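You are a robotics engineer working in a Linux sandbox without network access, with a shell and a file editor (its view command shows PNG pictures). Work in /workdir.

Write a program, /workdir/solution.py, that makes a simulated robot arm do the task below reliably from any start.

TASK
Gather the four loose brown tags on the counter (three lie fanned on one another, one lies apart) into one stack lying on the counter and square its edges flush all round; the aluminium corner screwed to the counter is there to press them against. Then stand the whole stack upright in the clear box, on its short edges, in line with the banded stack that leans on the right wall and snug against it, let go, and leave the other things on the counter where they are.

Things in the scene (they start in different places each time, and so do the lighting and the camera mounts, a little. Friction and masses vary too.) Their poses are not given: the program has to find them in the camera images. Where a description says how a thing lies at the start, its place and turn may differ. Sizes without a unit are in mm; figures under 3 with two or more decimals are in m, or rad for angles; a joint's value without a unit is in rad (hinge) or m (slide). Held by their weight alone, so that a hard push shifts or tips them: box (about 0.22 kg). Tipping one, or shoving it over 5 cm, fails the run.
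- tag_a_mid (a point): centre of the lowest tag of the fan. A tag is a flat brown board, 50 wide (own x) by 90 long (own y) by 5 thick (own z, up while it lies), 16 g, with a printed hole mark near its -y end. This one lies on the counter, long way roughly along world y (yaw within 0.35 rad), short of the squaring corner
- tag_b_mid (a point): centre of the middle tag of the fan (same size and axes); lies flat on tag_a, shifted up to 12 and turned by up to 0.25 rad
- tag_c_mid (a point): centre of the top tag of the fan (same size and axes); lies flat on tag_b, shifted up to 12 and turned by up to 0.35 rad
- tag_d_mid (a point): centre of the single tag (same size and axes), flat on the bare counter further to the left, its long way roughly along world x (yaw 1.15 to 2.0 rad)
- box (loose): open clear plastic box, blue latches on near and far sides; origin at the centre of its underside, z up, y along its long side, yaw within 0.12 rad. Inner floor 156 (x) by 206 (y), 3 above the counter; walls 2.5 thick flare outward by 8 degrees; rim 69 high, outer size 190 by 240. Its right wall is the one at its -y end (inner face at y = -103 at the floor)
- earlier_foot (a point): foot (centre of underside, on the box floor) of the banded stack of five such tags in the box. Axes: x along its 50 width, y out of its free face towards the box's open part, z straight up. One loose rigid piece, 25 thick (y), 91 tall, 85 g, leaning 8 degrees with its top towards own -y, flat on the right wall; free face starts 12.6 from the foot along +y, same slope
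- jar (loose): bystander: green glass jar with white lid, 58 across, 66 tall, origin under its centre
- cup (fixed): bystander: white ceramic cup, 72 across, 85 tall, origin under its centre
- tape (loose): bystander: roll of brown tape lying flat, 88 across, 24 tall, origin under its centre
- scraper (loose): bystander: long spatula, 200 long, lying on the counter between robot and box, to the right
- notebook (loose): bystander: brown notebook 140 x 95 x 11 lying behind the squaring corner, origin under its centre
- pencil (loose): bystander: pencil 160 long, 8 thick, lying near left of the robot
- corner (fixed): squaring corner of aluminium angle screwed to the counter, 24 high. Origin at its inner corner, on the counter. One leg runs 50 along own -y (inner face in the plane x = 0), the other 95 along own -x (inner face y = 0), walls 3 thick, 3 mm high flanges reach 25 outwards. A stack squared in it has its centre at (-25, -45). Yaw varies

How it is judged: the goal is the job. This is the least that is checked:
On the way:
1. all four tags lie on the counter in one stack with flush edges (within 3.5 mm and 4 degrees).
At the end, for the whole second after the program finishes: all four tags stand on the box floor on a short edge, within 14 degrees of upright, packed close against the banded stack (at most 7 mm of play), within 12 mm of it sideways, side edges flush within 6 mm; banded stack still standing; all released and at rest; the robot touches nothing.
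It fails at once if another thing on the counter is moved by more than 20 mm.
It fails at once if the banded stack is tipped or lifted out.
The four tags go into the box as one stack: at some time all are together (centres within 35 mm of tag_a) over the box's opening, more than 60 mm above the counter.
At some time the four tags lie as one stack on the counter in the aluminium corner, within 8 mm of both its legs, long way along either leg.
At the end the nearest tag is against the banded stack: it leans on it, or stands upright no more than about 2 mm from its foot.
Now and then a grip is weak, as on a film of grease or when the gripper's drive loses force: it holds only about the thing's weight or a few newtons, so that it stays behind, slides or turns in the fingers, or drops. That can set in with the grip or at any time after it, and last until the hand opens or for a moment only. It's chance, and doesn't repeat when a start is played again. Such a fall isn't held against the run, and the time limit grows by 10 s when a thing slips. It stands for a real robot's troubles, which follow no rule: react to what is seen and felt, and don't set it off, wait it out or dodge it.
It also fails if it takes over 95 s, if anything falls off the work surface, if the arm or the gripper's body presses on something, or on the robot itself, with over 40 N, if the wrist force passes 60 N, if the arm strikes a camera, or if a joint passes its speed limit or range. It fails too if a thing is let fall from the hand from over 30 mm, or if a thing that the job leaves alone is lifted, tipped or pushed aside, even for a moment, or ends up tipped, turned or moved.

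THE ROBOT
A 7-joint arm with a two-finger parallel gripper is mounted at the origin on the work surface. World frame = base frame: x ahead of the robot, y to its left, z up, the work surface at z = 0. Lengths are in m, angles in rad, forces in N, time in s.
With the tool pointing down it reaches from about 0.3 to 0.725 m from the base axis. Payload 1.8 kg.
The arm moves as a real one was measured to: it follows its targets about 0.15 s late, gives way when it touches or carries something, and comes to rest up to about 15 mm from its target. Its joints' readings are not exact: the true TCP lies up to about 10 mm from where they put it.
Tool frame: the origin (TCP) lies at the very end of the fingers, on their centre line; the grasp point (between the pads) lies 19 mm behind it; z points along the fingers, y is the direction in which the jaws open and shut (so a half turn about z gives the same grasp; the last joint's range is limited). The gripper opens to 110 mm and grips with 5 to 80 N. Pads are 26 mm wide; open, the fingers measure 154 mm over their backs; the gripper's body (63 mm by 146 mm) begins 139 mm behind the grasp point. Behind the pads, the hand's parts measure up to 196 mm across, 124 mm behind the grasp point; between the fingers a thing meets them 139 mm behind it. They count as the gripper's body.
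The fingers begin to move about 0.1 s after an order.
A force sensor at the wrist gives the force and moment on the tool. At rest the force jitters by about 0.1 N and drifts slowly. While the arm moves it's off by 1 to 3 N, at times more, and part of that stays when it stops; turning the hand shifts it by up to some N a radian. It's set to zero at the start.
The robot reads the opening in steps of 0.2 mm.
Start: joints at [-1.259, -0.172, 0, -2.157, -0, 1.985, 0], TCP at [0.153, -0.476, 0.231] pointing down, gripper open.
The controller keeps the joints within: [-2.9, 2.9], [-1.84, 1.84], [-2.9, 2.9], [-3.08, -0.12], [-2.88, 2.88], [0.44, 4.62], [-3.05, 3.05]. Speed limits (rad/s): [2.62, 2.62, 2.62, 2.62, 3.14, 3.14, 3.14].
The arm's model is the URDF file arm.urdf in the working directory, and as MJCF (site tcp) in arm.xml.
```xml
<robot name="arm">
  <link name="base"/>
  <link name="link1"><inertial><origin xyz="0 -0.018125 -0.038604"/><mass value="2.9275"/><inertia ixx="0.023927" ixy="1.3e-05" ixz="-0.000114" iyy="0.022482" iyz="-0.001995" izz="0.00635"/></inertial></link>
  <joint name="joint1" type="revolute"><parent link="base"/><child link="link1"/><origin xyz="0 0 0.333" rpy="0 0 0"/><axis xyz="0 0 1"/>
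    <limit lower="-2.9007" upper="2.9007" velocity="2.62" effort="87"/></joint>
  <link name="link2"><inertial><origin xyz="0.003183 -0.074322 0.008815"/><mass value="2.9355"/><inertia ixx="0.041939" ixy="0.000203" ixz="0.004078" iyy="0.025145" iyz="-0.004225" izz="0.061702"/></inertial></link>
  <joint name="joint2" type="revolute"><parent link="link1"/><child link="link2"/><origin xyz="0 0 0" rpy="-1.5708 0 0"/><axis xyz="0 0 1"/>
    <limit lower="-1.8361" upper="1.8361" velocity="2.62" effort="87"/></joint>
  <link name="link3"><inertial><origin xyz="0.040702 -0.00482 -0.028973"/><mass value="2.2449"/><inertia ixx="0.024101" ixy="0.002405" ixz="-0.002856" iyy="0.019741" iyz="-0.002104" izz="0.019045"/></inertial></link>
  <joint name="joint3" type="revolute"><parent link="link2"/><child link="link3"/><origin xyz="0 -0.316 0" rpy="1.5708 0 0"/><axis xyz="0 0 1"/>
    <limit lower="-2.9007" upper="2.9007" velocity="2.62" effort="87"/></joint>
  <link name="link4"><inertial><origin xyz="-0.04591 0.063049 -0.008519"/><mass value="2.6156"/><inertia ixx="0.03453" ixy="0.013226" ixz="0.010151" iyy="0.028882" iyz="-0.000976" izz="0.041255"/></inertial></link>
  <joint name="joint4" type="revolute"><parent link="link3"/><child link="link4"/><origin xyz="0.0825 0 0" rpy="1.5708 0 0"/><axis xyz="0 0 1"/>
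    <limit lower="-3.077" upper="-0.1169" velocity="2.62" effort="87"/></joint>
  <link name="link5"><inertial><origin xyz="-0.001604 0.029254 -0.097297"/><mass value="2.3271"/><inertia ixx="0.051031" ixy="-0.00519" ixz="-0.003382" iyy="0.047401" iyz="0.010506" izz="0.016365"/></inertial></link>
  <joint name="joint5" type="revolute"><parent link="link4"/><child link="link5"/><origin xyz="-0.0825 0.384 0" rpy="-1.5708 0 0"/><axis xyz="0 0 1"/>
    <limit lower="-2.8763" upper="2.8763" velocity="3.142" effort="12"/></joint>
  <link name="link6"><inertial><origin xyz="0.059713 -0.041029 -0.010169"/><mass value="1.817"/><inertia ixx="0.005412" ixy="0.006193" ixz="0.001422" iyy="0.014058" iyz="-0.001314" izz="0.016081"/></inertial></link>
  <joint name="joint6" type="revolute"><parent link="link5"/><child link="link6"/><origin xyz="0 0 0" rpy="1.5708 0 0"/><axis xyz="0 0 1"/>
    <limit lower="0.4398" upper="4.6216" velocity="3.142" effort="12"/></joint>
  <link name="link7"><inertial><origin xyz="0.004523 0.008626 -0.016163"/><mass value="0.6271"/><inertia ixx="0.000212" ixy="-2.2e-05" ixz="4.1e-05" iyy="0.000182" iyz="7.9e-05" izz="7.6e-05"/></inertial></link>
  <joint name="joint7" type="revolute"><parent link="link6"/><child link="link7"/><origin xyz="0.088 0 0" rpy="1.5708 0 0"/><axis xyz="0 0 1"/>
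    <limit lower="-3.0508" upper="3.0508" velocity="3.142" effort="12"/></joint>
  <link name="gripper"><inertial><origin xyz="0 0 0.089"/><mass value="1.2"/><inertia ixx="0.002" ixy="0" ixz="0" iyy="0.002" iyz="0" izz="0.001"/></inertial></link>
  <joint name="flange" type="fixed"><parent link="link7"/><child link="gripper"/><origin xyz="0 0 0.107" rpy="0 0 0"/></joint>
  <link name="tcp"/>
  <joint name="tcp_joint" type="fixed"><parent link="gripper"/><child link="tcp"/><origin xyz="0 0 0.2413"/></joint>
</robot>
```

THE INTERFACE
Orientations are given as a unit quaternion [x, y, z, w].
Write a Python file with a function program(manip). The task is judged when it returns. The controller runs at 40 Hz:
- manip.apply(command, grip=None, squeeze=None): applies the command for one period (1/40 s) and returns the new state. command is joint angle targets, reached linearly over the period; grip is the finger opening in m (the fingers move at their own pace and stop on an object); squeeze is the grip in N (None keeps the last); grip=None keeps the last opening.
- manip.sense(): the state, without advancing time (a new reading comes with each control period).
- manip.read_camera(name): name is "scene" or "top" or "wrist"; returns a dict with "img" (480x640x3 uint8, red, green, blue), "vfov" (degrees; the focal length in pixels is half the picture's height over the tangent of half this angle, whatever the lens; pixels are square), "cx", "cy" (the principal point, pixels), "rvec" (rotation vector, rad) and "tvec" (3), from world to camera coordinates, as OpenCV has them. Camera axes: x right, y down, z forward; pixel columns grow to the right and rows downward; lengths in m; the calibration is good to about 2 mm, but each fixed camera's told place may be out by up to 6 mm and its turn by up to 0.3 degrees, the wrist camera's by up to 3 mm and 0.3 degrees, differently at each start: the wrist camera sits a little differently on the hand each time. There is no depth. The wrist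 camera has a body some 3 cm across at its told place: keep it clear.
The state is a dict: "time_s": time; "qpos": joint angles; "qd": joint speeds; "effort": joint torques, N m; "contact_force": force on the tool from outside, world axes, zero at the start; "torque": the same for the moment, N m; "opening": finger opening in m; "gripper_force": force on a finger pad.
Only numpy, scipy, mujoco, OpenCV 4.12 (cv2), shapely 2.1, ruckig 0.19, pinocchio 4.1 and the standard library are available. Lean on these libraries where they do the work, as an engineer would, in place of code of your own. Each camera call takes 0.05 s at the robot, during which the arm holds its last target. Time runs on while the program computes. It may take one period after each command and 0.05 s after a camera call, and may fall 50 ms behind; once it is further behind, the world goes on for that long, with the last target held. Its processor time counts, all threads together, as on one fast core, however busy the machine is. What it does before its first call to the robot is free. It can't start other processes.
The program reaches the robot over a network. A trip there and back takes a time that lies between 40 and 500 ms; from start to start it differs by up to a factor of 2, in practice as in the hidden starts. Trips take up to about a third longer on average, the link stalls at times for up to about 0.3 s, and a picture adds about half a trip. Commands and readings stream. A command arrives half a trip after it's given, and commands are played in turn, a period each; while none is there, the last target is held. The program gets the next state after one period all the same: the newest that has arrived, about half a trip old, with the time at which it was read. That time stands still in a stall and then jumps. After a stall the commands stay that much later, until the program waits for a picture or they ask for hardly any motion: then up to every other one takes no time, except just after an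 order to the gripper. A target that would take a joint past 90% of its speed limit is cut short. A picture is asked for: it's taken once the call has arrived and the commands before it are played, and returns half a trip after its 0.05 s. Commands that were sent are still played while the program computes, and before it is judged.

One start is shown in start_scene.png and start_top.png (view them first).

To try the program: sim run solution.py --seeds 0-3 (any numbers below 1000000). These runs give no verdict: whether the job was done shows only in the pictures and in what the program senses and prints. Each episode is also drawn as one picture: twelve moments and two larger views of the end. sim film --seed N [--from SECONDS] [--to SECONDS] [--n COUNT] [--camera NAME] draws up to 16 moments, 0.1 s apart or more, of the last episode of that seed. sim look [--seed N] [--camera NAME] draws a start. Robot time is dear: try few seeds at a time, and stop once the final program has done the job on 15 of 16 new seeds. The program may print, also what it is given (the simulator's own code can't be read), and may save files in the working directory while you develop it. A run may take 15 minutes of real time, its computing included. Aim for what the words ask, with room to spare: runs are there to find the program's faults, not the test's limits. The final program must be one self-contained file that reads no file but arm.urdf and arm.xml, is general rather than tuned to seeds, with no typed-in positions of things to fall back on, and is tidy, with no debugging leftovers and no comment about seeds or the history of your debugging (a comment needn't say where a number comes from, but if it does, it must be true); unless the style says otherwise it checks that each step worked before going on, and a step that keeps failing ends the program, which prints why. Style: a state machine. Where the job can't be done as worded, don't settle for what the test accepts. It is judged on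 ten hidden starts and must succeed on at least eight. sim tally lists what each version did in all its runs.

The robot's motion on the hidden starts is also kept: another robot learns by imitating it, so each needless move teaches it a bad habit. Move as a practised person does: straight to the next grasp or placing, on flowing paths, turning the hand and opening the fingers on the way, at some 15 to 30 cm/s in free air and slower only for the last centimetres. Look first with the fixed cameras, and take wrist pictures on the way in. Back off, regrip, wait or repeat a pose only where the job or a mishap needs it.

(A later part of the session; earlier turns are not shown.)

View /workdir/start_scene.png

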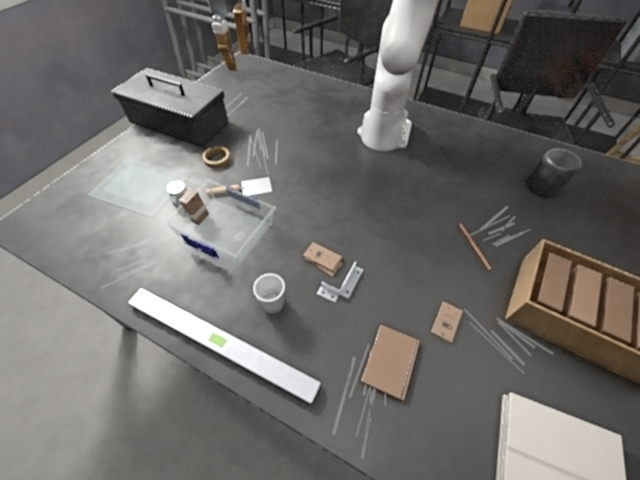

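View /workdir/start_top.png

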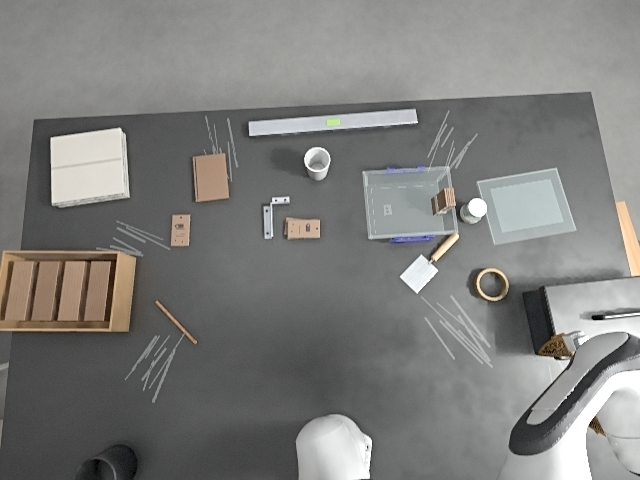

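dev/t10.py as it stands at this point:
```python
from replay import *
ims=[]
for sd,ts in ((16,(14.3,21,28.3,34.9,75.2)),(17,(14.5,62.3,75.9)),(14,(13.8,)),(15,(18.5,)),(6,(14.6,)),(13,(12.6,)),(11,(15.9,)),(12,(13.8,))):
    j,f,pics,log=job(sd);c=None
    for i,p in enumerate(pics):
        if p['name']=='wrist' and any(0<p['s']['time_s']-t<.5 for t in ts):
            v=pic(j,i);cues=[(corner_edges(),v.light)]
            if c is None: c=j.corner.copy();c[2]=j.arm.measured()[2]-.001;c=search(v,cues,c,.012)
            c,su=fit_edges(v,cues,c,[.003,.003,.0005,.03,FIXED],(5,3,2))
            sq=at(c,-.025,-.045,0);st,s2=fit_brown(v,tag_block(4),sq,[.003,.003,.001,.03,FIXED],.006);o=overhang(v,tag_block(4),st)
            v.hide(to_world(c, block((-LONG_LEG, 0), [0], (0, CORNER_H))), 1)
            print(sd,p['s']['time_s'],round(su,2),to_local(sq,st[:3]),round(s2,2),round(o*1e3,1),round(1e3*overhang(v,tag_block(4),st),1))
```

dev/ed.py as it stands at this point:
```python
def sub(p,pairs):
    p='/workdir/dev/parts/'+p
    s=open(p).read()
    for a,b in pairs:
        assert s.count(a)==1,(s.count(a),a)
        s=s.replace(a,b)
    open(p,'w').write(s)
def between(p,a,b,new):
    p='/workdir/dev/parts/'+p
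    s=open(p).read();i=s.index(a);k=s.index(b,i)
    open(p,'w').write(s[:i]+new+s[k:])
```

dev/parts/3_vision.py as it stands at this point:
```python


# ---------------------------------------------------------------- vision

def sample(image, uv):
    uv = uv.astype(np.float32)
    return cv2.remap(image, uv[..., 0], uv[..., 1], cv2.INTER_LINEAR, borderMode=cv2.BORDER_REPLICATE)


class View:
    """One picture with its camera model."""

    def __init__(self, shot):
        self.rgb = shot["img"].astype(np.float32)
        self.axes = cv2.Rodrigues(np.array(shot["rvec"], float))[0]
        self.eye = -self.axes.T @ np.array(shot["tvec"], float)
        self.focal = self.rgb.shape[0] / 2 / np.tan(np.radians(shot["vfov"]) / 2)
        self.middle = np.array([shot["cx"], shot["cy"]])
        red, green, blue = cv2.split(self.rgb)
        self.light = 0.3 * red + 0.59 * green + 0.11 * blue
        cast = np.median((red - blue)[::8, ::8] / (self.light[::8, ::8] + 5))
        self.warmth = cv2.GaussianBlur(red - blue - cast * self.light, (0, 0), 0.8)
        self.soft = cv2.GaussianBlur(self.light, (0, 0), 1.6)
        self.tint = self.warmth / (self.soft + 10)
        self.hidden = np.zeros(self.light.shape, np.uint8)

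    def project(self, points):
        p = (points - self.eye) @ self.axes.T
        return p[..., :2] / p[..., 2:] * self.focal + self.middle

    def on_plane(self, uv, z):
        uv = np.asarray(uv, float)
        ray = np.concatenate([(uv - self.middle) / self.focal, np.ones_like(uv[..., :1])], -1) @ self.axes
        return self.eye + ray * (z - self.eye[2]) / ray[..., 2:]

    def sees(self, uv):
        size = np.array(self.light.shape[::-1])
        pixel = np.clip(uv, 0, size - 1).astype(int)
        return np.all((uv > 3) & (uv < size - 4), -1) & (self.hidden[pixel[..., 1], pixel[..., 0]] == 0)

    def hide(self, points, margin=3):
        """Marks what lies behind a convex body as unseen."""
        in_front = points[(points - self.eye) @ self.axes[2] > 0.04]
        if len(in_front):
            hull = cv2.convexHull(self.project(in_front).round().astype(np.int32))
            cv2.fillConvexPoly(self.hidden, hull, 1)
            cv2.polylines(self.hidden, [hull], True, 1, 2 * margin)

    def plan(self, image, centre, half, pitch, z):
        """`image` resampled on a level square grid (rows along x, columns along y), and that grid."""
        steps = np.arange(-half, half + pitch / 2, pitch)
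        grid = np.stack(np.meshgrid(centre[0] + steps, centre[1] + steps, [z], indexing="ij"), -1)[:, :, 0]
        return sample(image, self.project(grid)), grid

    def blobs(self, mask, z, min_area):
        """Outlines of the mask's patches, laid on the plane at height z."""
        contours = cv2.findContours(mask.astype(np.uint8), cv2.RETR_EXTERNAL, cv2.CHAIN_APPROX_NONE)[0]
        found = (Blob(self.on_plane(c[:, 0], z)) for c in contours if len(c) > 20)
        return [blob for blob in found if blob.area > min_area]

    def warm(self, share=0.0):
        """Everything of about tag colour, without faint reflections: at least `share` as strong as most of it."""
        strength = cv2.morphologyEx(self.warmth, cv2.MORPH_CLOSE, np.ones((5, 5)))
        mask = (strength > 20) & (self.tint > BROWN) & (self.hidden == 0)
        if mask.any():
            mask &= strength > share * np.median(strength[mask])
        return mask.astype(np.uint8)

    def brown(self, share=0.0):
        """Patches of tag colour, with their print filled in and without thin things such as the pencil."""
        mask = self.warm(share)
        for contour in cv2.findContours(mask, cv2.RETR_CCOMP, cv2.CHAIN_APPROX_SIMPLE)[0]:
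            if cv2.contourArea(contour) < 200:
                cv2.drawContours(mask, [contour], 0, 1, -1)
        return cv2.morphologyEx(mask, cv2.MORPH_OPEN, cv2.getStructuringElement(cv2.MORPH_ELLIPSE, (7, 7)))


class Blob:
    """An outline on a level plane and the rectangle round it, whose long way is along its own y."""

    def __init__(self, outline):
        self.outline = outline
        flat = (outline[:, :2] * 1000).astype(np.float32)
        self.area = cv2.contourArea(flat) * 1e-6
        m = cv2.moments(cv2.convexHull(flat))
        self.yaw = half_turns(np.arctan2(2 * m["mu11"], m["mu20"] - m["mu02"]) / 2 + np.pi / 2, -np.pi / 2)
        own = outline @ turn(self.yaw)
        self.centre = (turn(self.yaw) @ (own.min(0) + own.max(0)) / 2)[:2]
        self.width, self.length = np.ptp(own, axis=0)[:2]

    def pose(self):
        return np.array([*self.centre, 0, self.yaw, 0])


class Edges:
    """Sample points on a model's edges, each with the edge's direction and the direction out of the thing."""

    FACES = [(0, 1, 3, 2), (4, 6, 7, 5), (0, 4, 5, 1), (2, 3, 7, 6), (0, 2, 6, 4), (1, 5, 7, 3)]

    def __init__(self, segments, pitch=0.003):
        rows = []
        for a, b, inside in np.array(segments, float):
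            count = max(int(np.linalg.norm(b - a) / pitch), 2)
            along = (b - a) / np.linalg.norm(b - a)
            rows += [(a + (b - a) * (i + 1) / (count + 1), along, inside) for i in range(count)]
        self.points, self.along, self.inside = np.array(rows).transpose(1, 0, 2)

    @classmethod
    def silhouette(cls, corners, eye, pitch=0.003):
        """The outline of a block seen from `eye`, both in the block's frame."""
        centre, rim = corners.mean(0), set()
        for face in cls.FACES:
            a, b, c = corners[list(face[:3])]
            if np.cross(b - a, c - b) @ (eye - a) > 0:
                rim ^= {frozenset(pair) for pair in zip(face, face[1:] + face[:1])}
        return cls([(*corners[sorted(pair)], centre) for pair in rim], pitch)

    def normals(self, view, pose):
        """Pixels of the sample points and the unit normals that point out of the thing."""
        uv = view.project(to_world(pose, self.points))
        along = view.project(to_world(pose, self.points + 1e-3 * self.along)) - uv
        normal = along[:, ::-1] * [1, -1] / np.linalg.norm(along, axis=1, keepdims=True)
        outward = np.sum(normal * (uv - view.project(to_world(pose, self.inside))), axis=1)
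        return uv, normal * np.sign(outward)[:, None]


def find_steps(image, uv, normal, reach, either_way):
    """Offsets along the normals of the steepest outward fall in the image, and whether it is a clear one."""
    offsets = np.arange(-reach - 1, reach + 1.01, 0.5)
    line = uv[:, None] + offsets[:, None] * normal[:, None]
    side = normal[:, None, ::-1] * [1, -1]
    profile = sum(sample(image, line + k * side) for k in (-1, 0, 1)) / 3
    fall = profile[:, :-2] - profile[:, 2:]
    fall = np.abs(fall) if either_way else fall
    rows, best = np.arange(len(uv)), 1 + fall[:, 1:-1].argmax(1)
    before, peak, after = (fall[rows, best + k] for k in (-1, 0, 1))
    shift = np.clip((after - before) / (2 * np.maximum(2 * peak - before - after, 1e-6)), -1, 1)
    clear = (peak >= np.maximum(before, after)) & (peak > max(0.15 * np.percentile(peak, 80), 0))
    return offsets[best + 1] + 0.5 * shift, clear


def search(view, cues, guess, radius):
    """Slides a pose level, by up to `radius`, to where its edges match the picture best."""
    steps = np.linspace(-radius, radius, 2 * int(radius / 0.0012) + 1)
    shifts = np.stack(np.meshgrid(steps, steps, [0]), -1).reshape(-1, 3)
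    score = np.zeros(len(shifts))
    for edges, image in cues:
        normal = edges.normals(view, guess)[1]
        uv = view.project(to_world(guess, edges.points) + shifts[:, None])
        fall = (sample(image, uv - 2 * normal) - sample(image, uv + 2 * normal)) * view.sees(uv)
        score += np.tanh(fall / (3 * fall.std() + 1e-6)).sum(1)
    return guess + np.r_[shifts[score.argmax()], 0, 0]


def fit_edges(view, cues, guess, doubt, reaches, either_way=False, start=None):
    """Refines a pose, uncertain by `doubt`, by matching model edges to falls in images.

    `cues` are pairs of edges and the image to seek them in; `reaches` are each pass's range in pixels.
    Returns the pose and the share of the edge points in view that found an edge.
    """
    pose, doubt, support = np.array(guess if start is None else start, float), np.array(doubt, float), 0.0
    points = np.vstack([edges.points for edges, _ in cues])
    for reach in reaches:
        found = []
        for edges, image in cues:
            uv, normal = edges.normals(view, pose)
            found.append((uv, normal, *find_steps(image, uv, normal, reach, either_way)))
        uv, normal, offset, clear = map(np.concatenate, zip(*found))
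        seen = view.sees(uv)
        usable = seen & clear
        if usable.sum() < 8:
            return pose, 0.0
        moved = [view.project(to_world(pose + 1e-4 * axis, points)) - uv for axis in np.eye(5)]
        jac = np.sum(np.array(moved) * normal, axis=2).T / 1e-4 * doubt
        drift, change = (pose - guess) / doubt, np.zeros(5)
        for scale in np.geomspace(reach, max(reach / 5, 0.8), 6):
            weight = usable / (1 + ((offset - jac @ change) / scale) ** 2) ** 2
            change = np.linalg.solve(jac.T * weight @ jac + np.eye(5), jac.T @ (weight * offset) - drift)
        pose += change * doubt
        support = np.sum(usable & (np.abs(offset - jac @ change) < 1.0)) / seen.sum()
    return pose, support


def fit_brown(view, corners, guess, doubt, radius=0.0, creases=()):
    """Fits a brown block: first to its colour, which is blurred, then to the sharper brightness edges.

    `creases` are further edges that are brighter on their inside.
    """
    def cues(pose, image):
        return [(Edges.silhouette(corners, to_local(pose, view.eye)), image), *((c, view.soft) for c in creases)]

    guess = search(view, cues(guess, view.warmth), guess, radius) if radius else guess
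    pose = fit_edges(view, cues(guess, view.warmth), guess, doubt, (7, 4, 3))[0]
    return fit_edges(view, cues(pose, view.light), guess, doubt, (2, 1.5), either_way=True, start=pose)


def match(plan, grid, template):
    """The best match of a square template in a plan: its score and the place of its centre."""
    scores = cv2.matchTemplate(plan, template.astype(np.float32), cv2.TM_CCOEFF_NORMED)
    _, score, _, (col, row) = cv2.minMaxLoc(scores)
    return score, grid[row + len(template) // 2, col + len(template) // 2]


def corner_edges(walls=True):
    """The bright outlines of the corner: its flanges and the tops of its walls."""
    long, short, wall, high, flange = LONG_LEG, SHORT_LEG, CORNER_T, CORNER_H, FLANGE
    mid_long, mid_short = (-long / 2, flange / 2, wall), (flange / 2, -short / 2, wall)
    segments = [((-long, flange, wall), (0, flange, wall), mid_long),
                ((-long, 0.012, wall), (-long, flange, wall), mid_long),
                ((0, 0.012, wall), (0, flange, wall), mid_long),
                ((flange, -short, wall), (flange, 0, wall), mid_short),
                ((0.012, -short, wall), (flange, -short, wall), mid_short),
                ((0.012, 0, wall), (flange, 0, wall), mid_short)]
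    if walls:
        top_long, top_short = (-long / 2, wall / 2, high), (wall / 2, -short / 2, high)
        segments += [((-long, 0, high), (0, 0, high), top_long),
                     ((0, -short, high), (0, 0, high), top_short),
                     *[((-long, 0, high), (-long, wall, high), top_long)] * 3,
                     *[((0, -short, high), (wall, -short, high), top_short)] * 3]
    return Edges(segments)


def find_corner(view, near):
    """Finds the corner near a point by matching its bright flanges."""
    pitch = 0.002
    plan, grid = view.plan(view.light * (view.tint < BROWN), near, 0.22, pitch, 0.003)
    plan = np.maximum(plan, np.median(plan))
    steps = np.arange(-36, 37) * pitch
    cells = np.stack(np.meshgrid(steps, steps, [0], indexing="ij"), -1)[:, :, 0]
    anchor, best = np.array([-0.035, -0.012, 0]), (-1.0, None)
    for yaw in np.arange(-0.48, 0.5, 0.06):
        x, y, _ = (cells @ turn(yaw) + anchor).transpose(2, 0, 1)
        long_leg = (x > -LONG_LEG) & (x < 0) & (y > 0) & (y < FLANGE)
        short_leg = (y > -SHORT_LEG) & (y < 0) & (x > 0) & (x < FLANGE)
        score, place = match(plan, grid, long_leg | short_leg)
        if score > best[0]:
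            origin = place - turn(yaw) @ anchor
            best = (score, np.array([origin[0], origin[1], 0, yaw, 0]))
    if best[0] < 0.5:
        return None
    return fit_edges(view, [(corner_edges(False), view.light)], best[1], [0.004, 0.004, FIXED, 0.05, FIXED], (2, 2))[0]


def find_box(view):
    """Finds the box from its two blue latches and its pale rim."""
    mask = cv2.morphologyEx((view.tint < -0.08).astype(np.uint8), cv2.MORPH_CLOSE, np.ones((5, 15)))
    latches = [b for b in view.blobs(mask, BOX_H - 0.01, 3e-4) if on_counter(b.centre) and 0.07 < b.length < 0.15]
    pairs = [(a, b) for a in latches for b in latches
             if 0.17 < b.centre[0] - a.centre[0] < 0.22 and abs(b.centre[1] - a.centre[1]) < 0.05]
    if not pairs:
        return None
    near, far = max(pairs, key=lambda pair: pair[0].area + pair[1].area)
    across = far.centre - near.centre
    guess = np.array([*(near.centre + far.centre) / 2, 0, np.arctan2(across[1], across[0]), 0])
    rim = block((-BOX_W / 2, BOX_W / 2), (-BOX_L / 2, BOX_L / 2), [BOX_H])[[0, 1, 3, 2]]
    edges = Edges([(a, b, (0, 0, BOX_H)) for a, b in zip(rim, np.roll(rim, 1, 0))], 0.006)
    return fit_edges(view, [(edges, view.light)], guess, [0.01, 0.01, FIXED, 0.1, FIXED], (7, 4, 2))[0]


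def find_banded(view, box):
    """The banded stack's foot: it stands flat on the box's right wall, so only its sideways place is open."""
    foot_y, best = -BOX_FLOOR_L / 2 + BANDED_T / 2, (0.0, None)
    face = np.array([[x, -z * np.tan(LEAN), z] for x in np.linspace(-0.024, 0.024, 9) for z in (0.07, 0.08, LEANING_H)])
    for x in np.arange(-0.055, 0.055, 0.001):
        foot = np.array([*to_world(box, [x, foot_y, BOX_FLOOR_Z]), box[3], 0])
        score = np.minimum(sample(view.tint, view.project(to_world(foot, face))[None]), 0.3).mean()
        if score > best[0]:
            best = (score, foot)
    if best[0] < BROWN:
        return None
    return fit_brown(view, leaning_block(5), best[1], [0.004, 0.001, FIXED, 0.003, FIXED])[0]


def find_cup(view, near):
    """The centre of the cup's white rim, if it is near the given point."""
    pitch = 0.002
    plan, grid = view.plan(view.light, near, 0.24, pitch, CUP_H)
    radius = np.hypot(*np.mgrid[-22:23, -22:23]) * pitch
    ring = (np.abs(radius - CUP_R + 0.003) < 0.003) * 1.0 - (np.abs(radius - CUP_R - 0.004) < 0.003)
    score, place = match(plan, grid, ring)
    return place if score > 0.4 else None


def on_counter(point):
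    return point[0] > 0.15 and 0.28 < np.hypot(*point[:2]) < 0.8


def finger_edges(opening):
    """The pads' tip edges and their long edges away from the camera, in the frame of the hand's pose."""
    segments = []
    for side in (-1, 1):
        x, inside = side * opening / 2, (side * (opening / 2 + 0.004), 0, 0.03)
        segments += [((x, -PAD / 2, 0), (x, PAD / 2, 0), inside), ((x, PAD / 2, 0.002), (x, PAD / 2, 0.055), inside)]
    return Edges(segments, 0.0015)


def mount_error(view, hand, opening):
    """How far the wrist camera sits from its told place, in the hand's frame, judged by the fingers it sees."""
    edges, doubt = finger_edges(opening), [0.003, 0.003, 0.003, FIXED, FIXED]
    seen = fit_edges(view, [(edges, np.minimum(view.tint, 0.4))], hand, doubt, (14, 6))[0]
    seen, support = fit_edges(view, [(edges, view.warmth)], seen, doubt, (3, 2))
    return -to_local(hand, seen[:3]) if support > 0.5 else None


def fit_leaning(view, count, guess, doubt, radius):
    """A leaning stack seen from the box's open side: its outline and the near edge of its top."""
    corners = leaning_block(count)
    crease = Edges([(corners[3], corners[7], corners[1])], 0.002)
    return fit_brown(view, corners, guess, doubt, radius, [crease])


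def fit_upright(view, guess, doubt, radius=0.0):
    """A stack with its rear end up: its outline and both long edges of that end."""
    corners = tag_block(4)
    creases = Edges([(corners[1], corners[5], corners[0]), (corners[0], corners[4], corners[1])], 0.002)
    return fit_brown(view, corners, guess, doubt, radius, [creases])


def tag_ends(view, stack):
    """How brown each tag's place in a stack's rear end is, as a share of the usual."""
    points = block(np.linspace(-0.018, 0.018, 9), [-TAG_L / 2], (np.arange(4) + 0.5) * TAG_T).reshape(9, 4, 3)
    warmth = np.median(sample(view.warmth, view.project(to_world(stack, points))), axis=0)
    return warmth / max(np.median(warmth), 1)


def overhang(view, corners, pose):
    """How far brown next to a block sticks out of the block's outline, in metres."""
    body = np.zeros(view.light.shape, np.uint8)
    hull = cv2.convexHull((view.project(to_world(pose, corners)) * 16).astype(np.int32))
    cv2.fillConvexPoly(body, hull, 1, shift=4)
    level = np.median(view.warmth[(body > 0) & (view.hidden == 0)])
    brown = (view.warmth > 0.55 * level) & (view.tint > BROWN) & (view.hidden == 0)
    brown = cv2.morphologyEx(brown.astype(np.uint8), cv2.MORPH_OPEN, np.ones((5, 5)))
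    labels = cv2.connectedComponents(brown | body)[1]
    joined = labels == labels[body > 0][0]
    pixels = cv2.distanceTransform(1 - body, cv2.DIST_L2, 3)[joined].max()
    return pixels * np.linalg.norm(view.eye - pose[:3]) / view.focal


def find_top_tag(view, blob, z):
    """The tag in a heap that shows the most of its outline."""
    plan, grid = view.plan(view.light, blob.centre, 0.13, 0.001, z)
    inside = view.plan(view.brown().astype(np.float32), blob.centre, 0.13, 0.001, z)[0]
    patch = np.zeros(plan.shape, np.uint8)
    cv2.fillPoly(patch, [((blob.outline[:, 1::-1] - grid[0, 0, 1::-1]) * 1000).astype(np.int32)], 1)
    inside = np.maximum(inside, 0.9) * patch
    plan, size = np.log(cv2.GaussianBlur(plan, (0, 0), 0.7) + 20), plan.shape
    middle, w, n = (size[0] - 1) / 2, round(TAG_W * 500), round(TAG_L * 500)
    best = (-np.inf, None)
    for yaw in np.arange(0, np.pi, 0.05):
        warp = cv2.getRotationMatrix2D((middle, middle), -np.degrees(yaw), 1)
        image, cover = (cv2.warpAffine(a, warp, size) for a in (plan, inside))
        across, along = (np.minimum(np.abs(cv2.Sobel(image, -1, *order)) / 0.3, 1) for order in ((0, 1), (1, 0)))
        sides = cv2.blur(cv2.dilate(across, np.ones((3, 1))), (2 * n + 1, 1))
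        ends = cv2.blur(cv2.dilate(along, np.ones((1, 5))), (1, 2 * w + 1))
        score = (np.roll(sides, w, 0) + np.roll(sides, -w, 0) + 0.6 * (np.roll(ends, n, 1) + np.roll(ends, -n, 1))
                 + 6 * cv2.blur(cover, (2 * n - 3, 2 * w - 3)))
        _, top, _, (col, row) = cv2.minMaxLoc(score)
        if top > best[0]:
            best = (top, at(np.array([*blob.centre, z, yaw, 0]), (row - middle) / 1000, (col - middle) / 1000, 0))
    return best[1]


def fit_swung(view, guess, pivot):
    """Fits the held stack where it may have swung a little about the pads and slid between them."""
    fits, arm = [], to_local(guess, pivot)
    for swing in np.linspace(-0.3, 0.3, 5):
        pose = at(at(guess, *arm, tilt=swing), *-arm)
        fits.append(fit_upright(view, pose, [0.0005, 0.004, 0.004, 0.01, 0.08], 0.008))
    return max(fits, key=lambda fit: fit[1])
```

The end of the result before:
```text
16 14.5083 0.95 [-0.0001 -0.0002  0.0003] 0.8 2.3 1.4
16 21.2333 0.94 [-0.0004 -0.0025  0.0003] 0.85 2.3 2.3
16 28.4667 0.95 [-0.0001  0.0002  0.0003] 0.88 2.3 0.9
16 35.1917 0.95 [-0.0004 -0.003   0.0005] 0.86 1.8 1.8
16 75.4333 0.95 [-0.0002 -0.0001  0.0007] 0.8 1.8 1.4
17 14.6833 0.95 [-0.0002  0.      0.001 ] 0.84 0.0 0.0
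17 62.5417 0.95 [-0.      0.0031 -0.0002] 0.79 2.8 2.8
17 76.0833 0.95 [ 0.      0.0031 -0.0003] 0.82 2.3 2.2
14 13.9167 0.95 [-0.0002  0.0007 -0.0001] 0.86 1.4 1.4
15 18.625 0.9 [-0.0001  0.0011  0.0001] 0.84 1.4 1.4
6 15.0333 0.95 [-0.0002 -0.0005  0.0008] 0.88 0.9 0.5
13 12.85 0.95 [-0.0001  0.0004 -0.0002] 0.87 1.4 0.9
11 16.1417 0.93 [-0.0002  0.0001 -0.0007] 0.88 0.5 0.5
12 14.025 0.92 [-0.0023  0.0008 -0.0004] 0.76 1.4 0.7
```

```bash
cd /workdir/dev; cat >> t10.py <<'P'
            body = np.zeros(v.light.shape, np.uint8)
            cv2.fillConvexPoly(body, cv2.convexHull((v.project(to_world(st, tag_block(4))) * 16).astype(np.int32)), 1, shift=4)
            level = np.median(v.warmth[(body > 0) & (v.hidden == 0)])
            br = cv2.morphologyEx(((v.warmth > 0.55 * level) & (v.tint > BROWN) & (v.hidden == 0)).astype(np.uint8), cv2.MORPH_OPEN, np.ones((5, 5)))
            im=p['img'].copy();im[(br>0)&(body==0)]=(0,255,0)
            w=np.clip(v.warmth/level*160,0,255).astype(np.uint8)
            ims.append(cv2.resize(np.hstack([im[220:470,255:430],np.dstack([w]*3)[220:470,255:430]]),None,fx=1.4,fy=1.4,interpolation=cv2.INTER_NEAREST))
grid(ims,4,'/tmp/a.png')
P
python t10.py >/dev/null
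```

View /tmp/a.png

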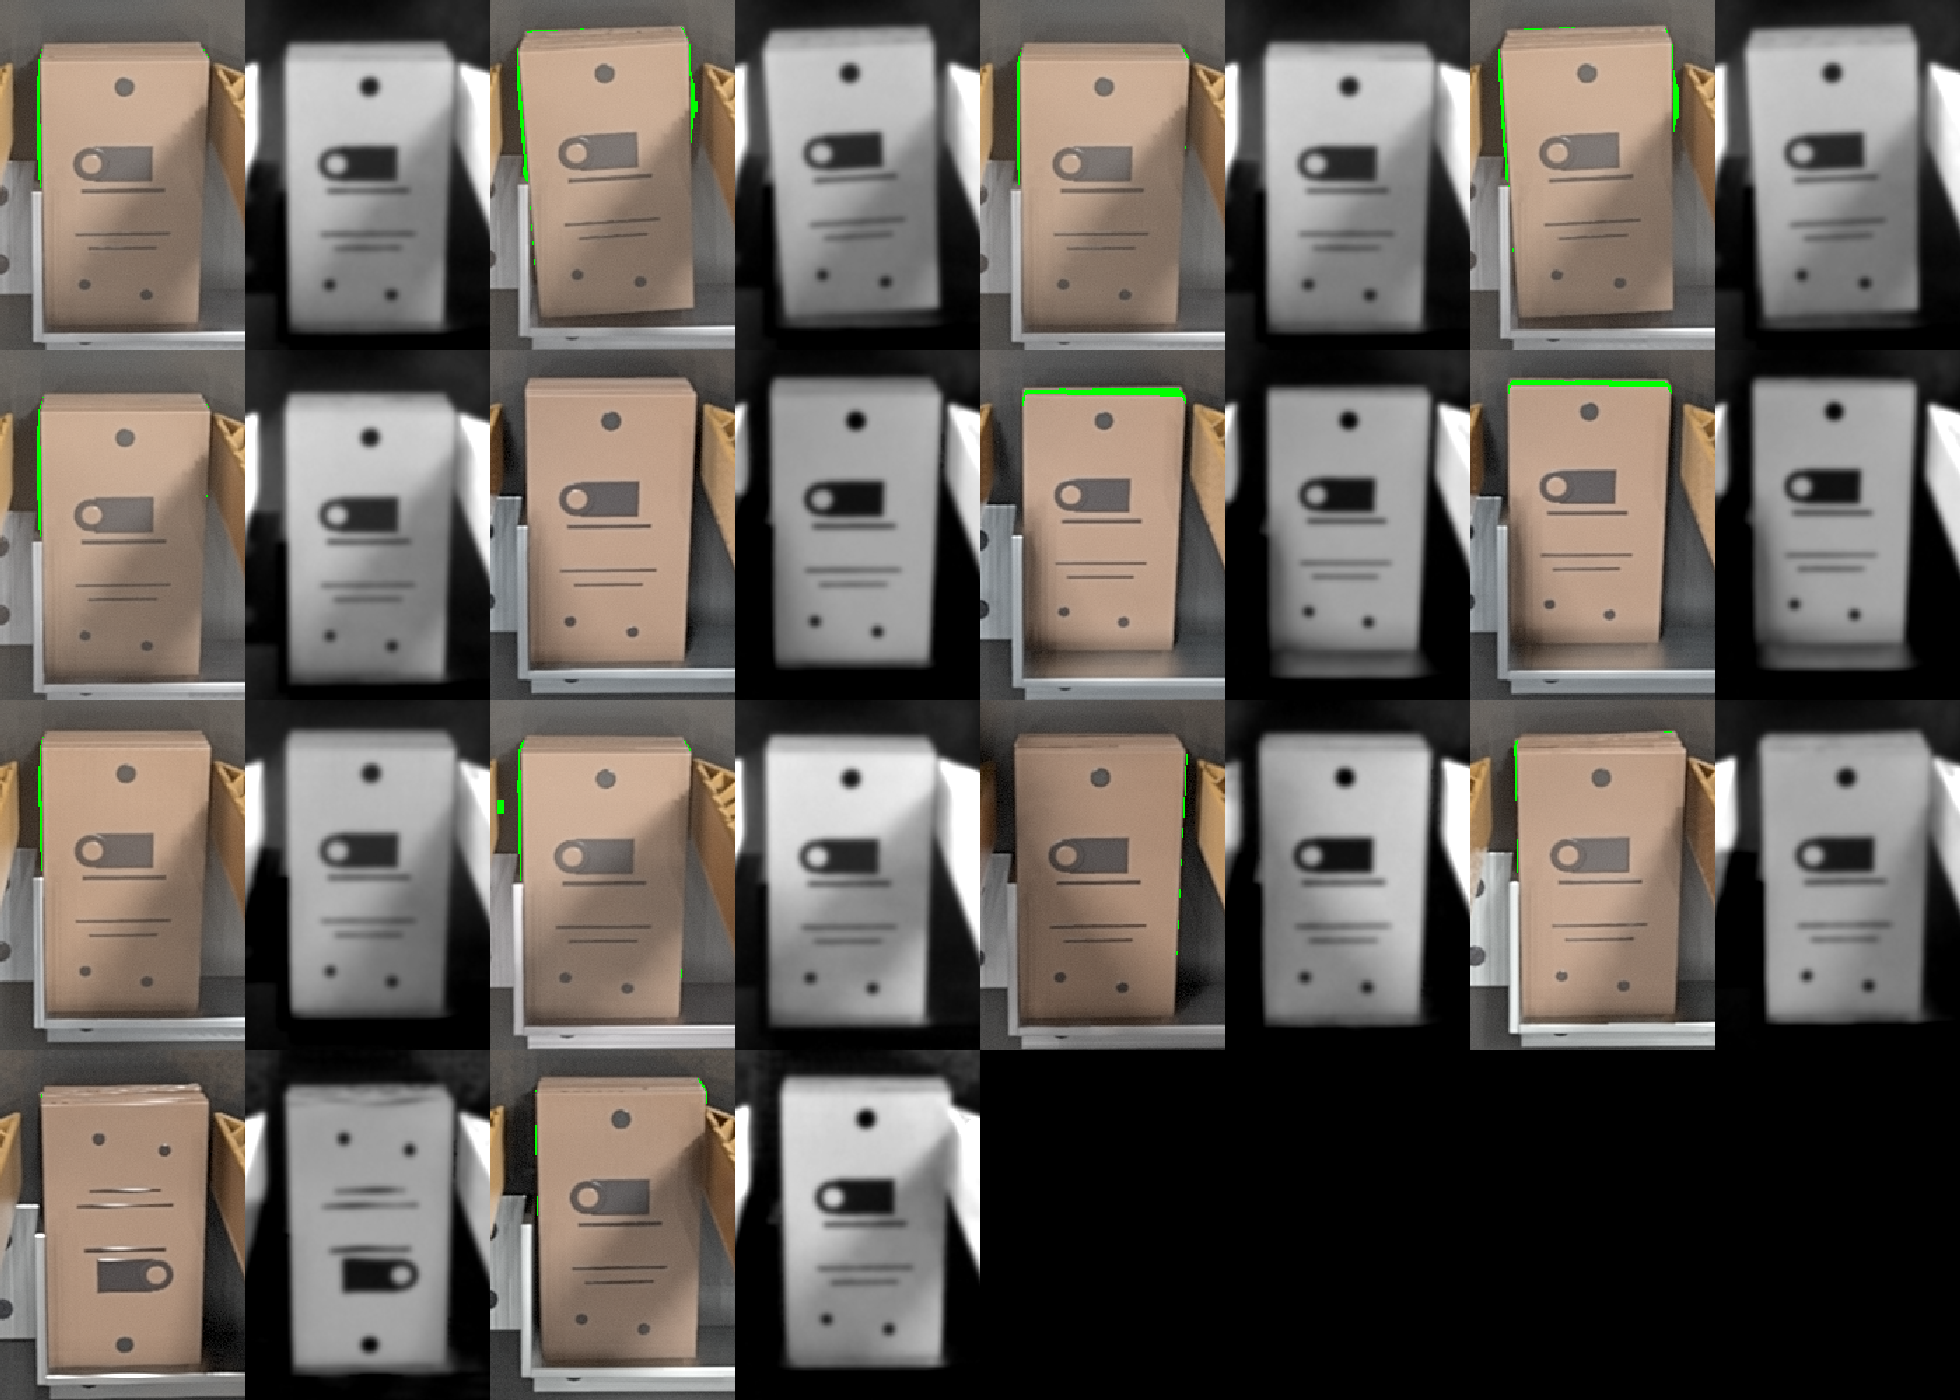

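```bash
cd /workdir/dev; python - <<'P'
from ed import *
sub('3_vision.py',[('''    level = np.median(view.warmth[(body > 0) & (view.hidden == 0)])
    brown = (view.warmth > 0.55 * level) & (view.tint > BROWN) & (view.hidden == 0)
''','''    brown = (view.tint > BROWN) & (view.hidden == 0)
    for image in (view.warmth, view.light):
        brown &= image > 0.58 * np.median(image[(body > 0) & (view.hidden == 0)])
''')])
s=open('t10.py').read()
s=s.replace("((v.warmth > 0.55 * level) &","((v.warmth > 0.58 * level) & (v.light>.58*np.median(v.light[(body > 0) & (v.hidden == 0)])) &")
s+='''
ims=[]
for sd in (3,4,5,6,9,12,13,18):
    j,f,pics,log=job(sd);v=pic(j,3);b=j.tags_in(v)[0];g=at_height(b.pose(),j.arm.measured()[2]-.016);st,s2=fit_brown(v,tag_block(4),g,[.003,.003,.001,.03,FIXED],.006)
    print('fan',sd,round(s2,2),round(1e3*overhang(v,tag_block(4),st),1))
'''
open('t10.py','w').write(s)
P
python t10.py | grep -v "tag "
```

```text
16 14.5083 0.95 [-0.0001 -0.0002  0.0003] 0.8 0.9 0.5
16 21.2333 0.94 [-0.0004 -0.0025  0.0003] 0.85 0.7 0.5
16 28.4667 0.95 [-0.0001  0.0002  0.0003] 0.88 0.9 0.5
16 35.1917 0.95 [-0.0004 -0.003   0.0005] 0.86 0.5 0.5
16 75.4333 0.95 [-0.0002 -0.0001  0.0007] 0.8 0.5 0.5
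17 14.6833 0.95 [-0.0002  0.      0.001 ] 0.84 0.0 0.0
17 62.5417 0.95 [-0.      0.0031 -0.0002] 0.79 2.8 2.8
17 76.0833 0.95 [ 0.      0.0031 -0.0003] 0.82 1.8 1.8
14 13.9167 0.95 [-0.0002  0.0007 -0.0001] 0.86 0.5 0.5
15 18.625 0.9 [-0.0001  0.0011  0.0001] 0.84 0.9 0.7
6 15.0333 0.95 [-0.0002 -0.0005  0.0008] 0.88 0.5 0.5
13 12.85 0.95 [-0.0001  0.0004 -0.0002] 0.87 0.9 0.9
11 16.1417 0.93 [-0.0002  0.0001 -0.0007] 0.88 0.5 0.5
12 14.025 0.92 [-0.0023  0.0008 -0.0004] 0.76 1.4 0.5
fan 3 0.39 10.7
fan 4 0.76 9.4
fan 5 0.41 9.7
fan 6 0.76 9.6
fan 9 0.45 4.1
fan 12 0.42 6.0
fan 13 0.48 3.9
fan 18 0.5 8.3
```

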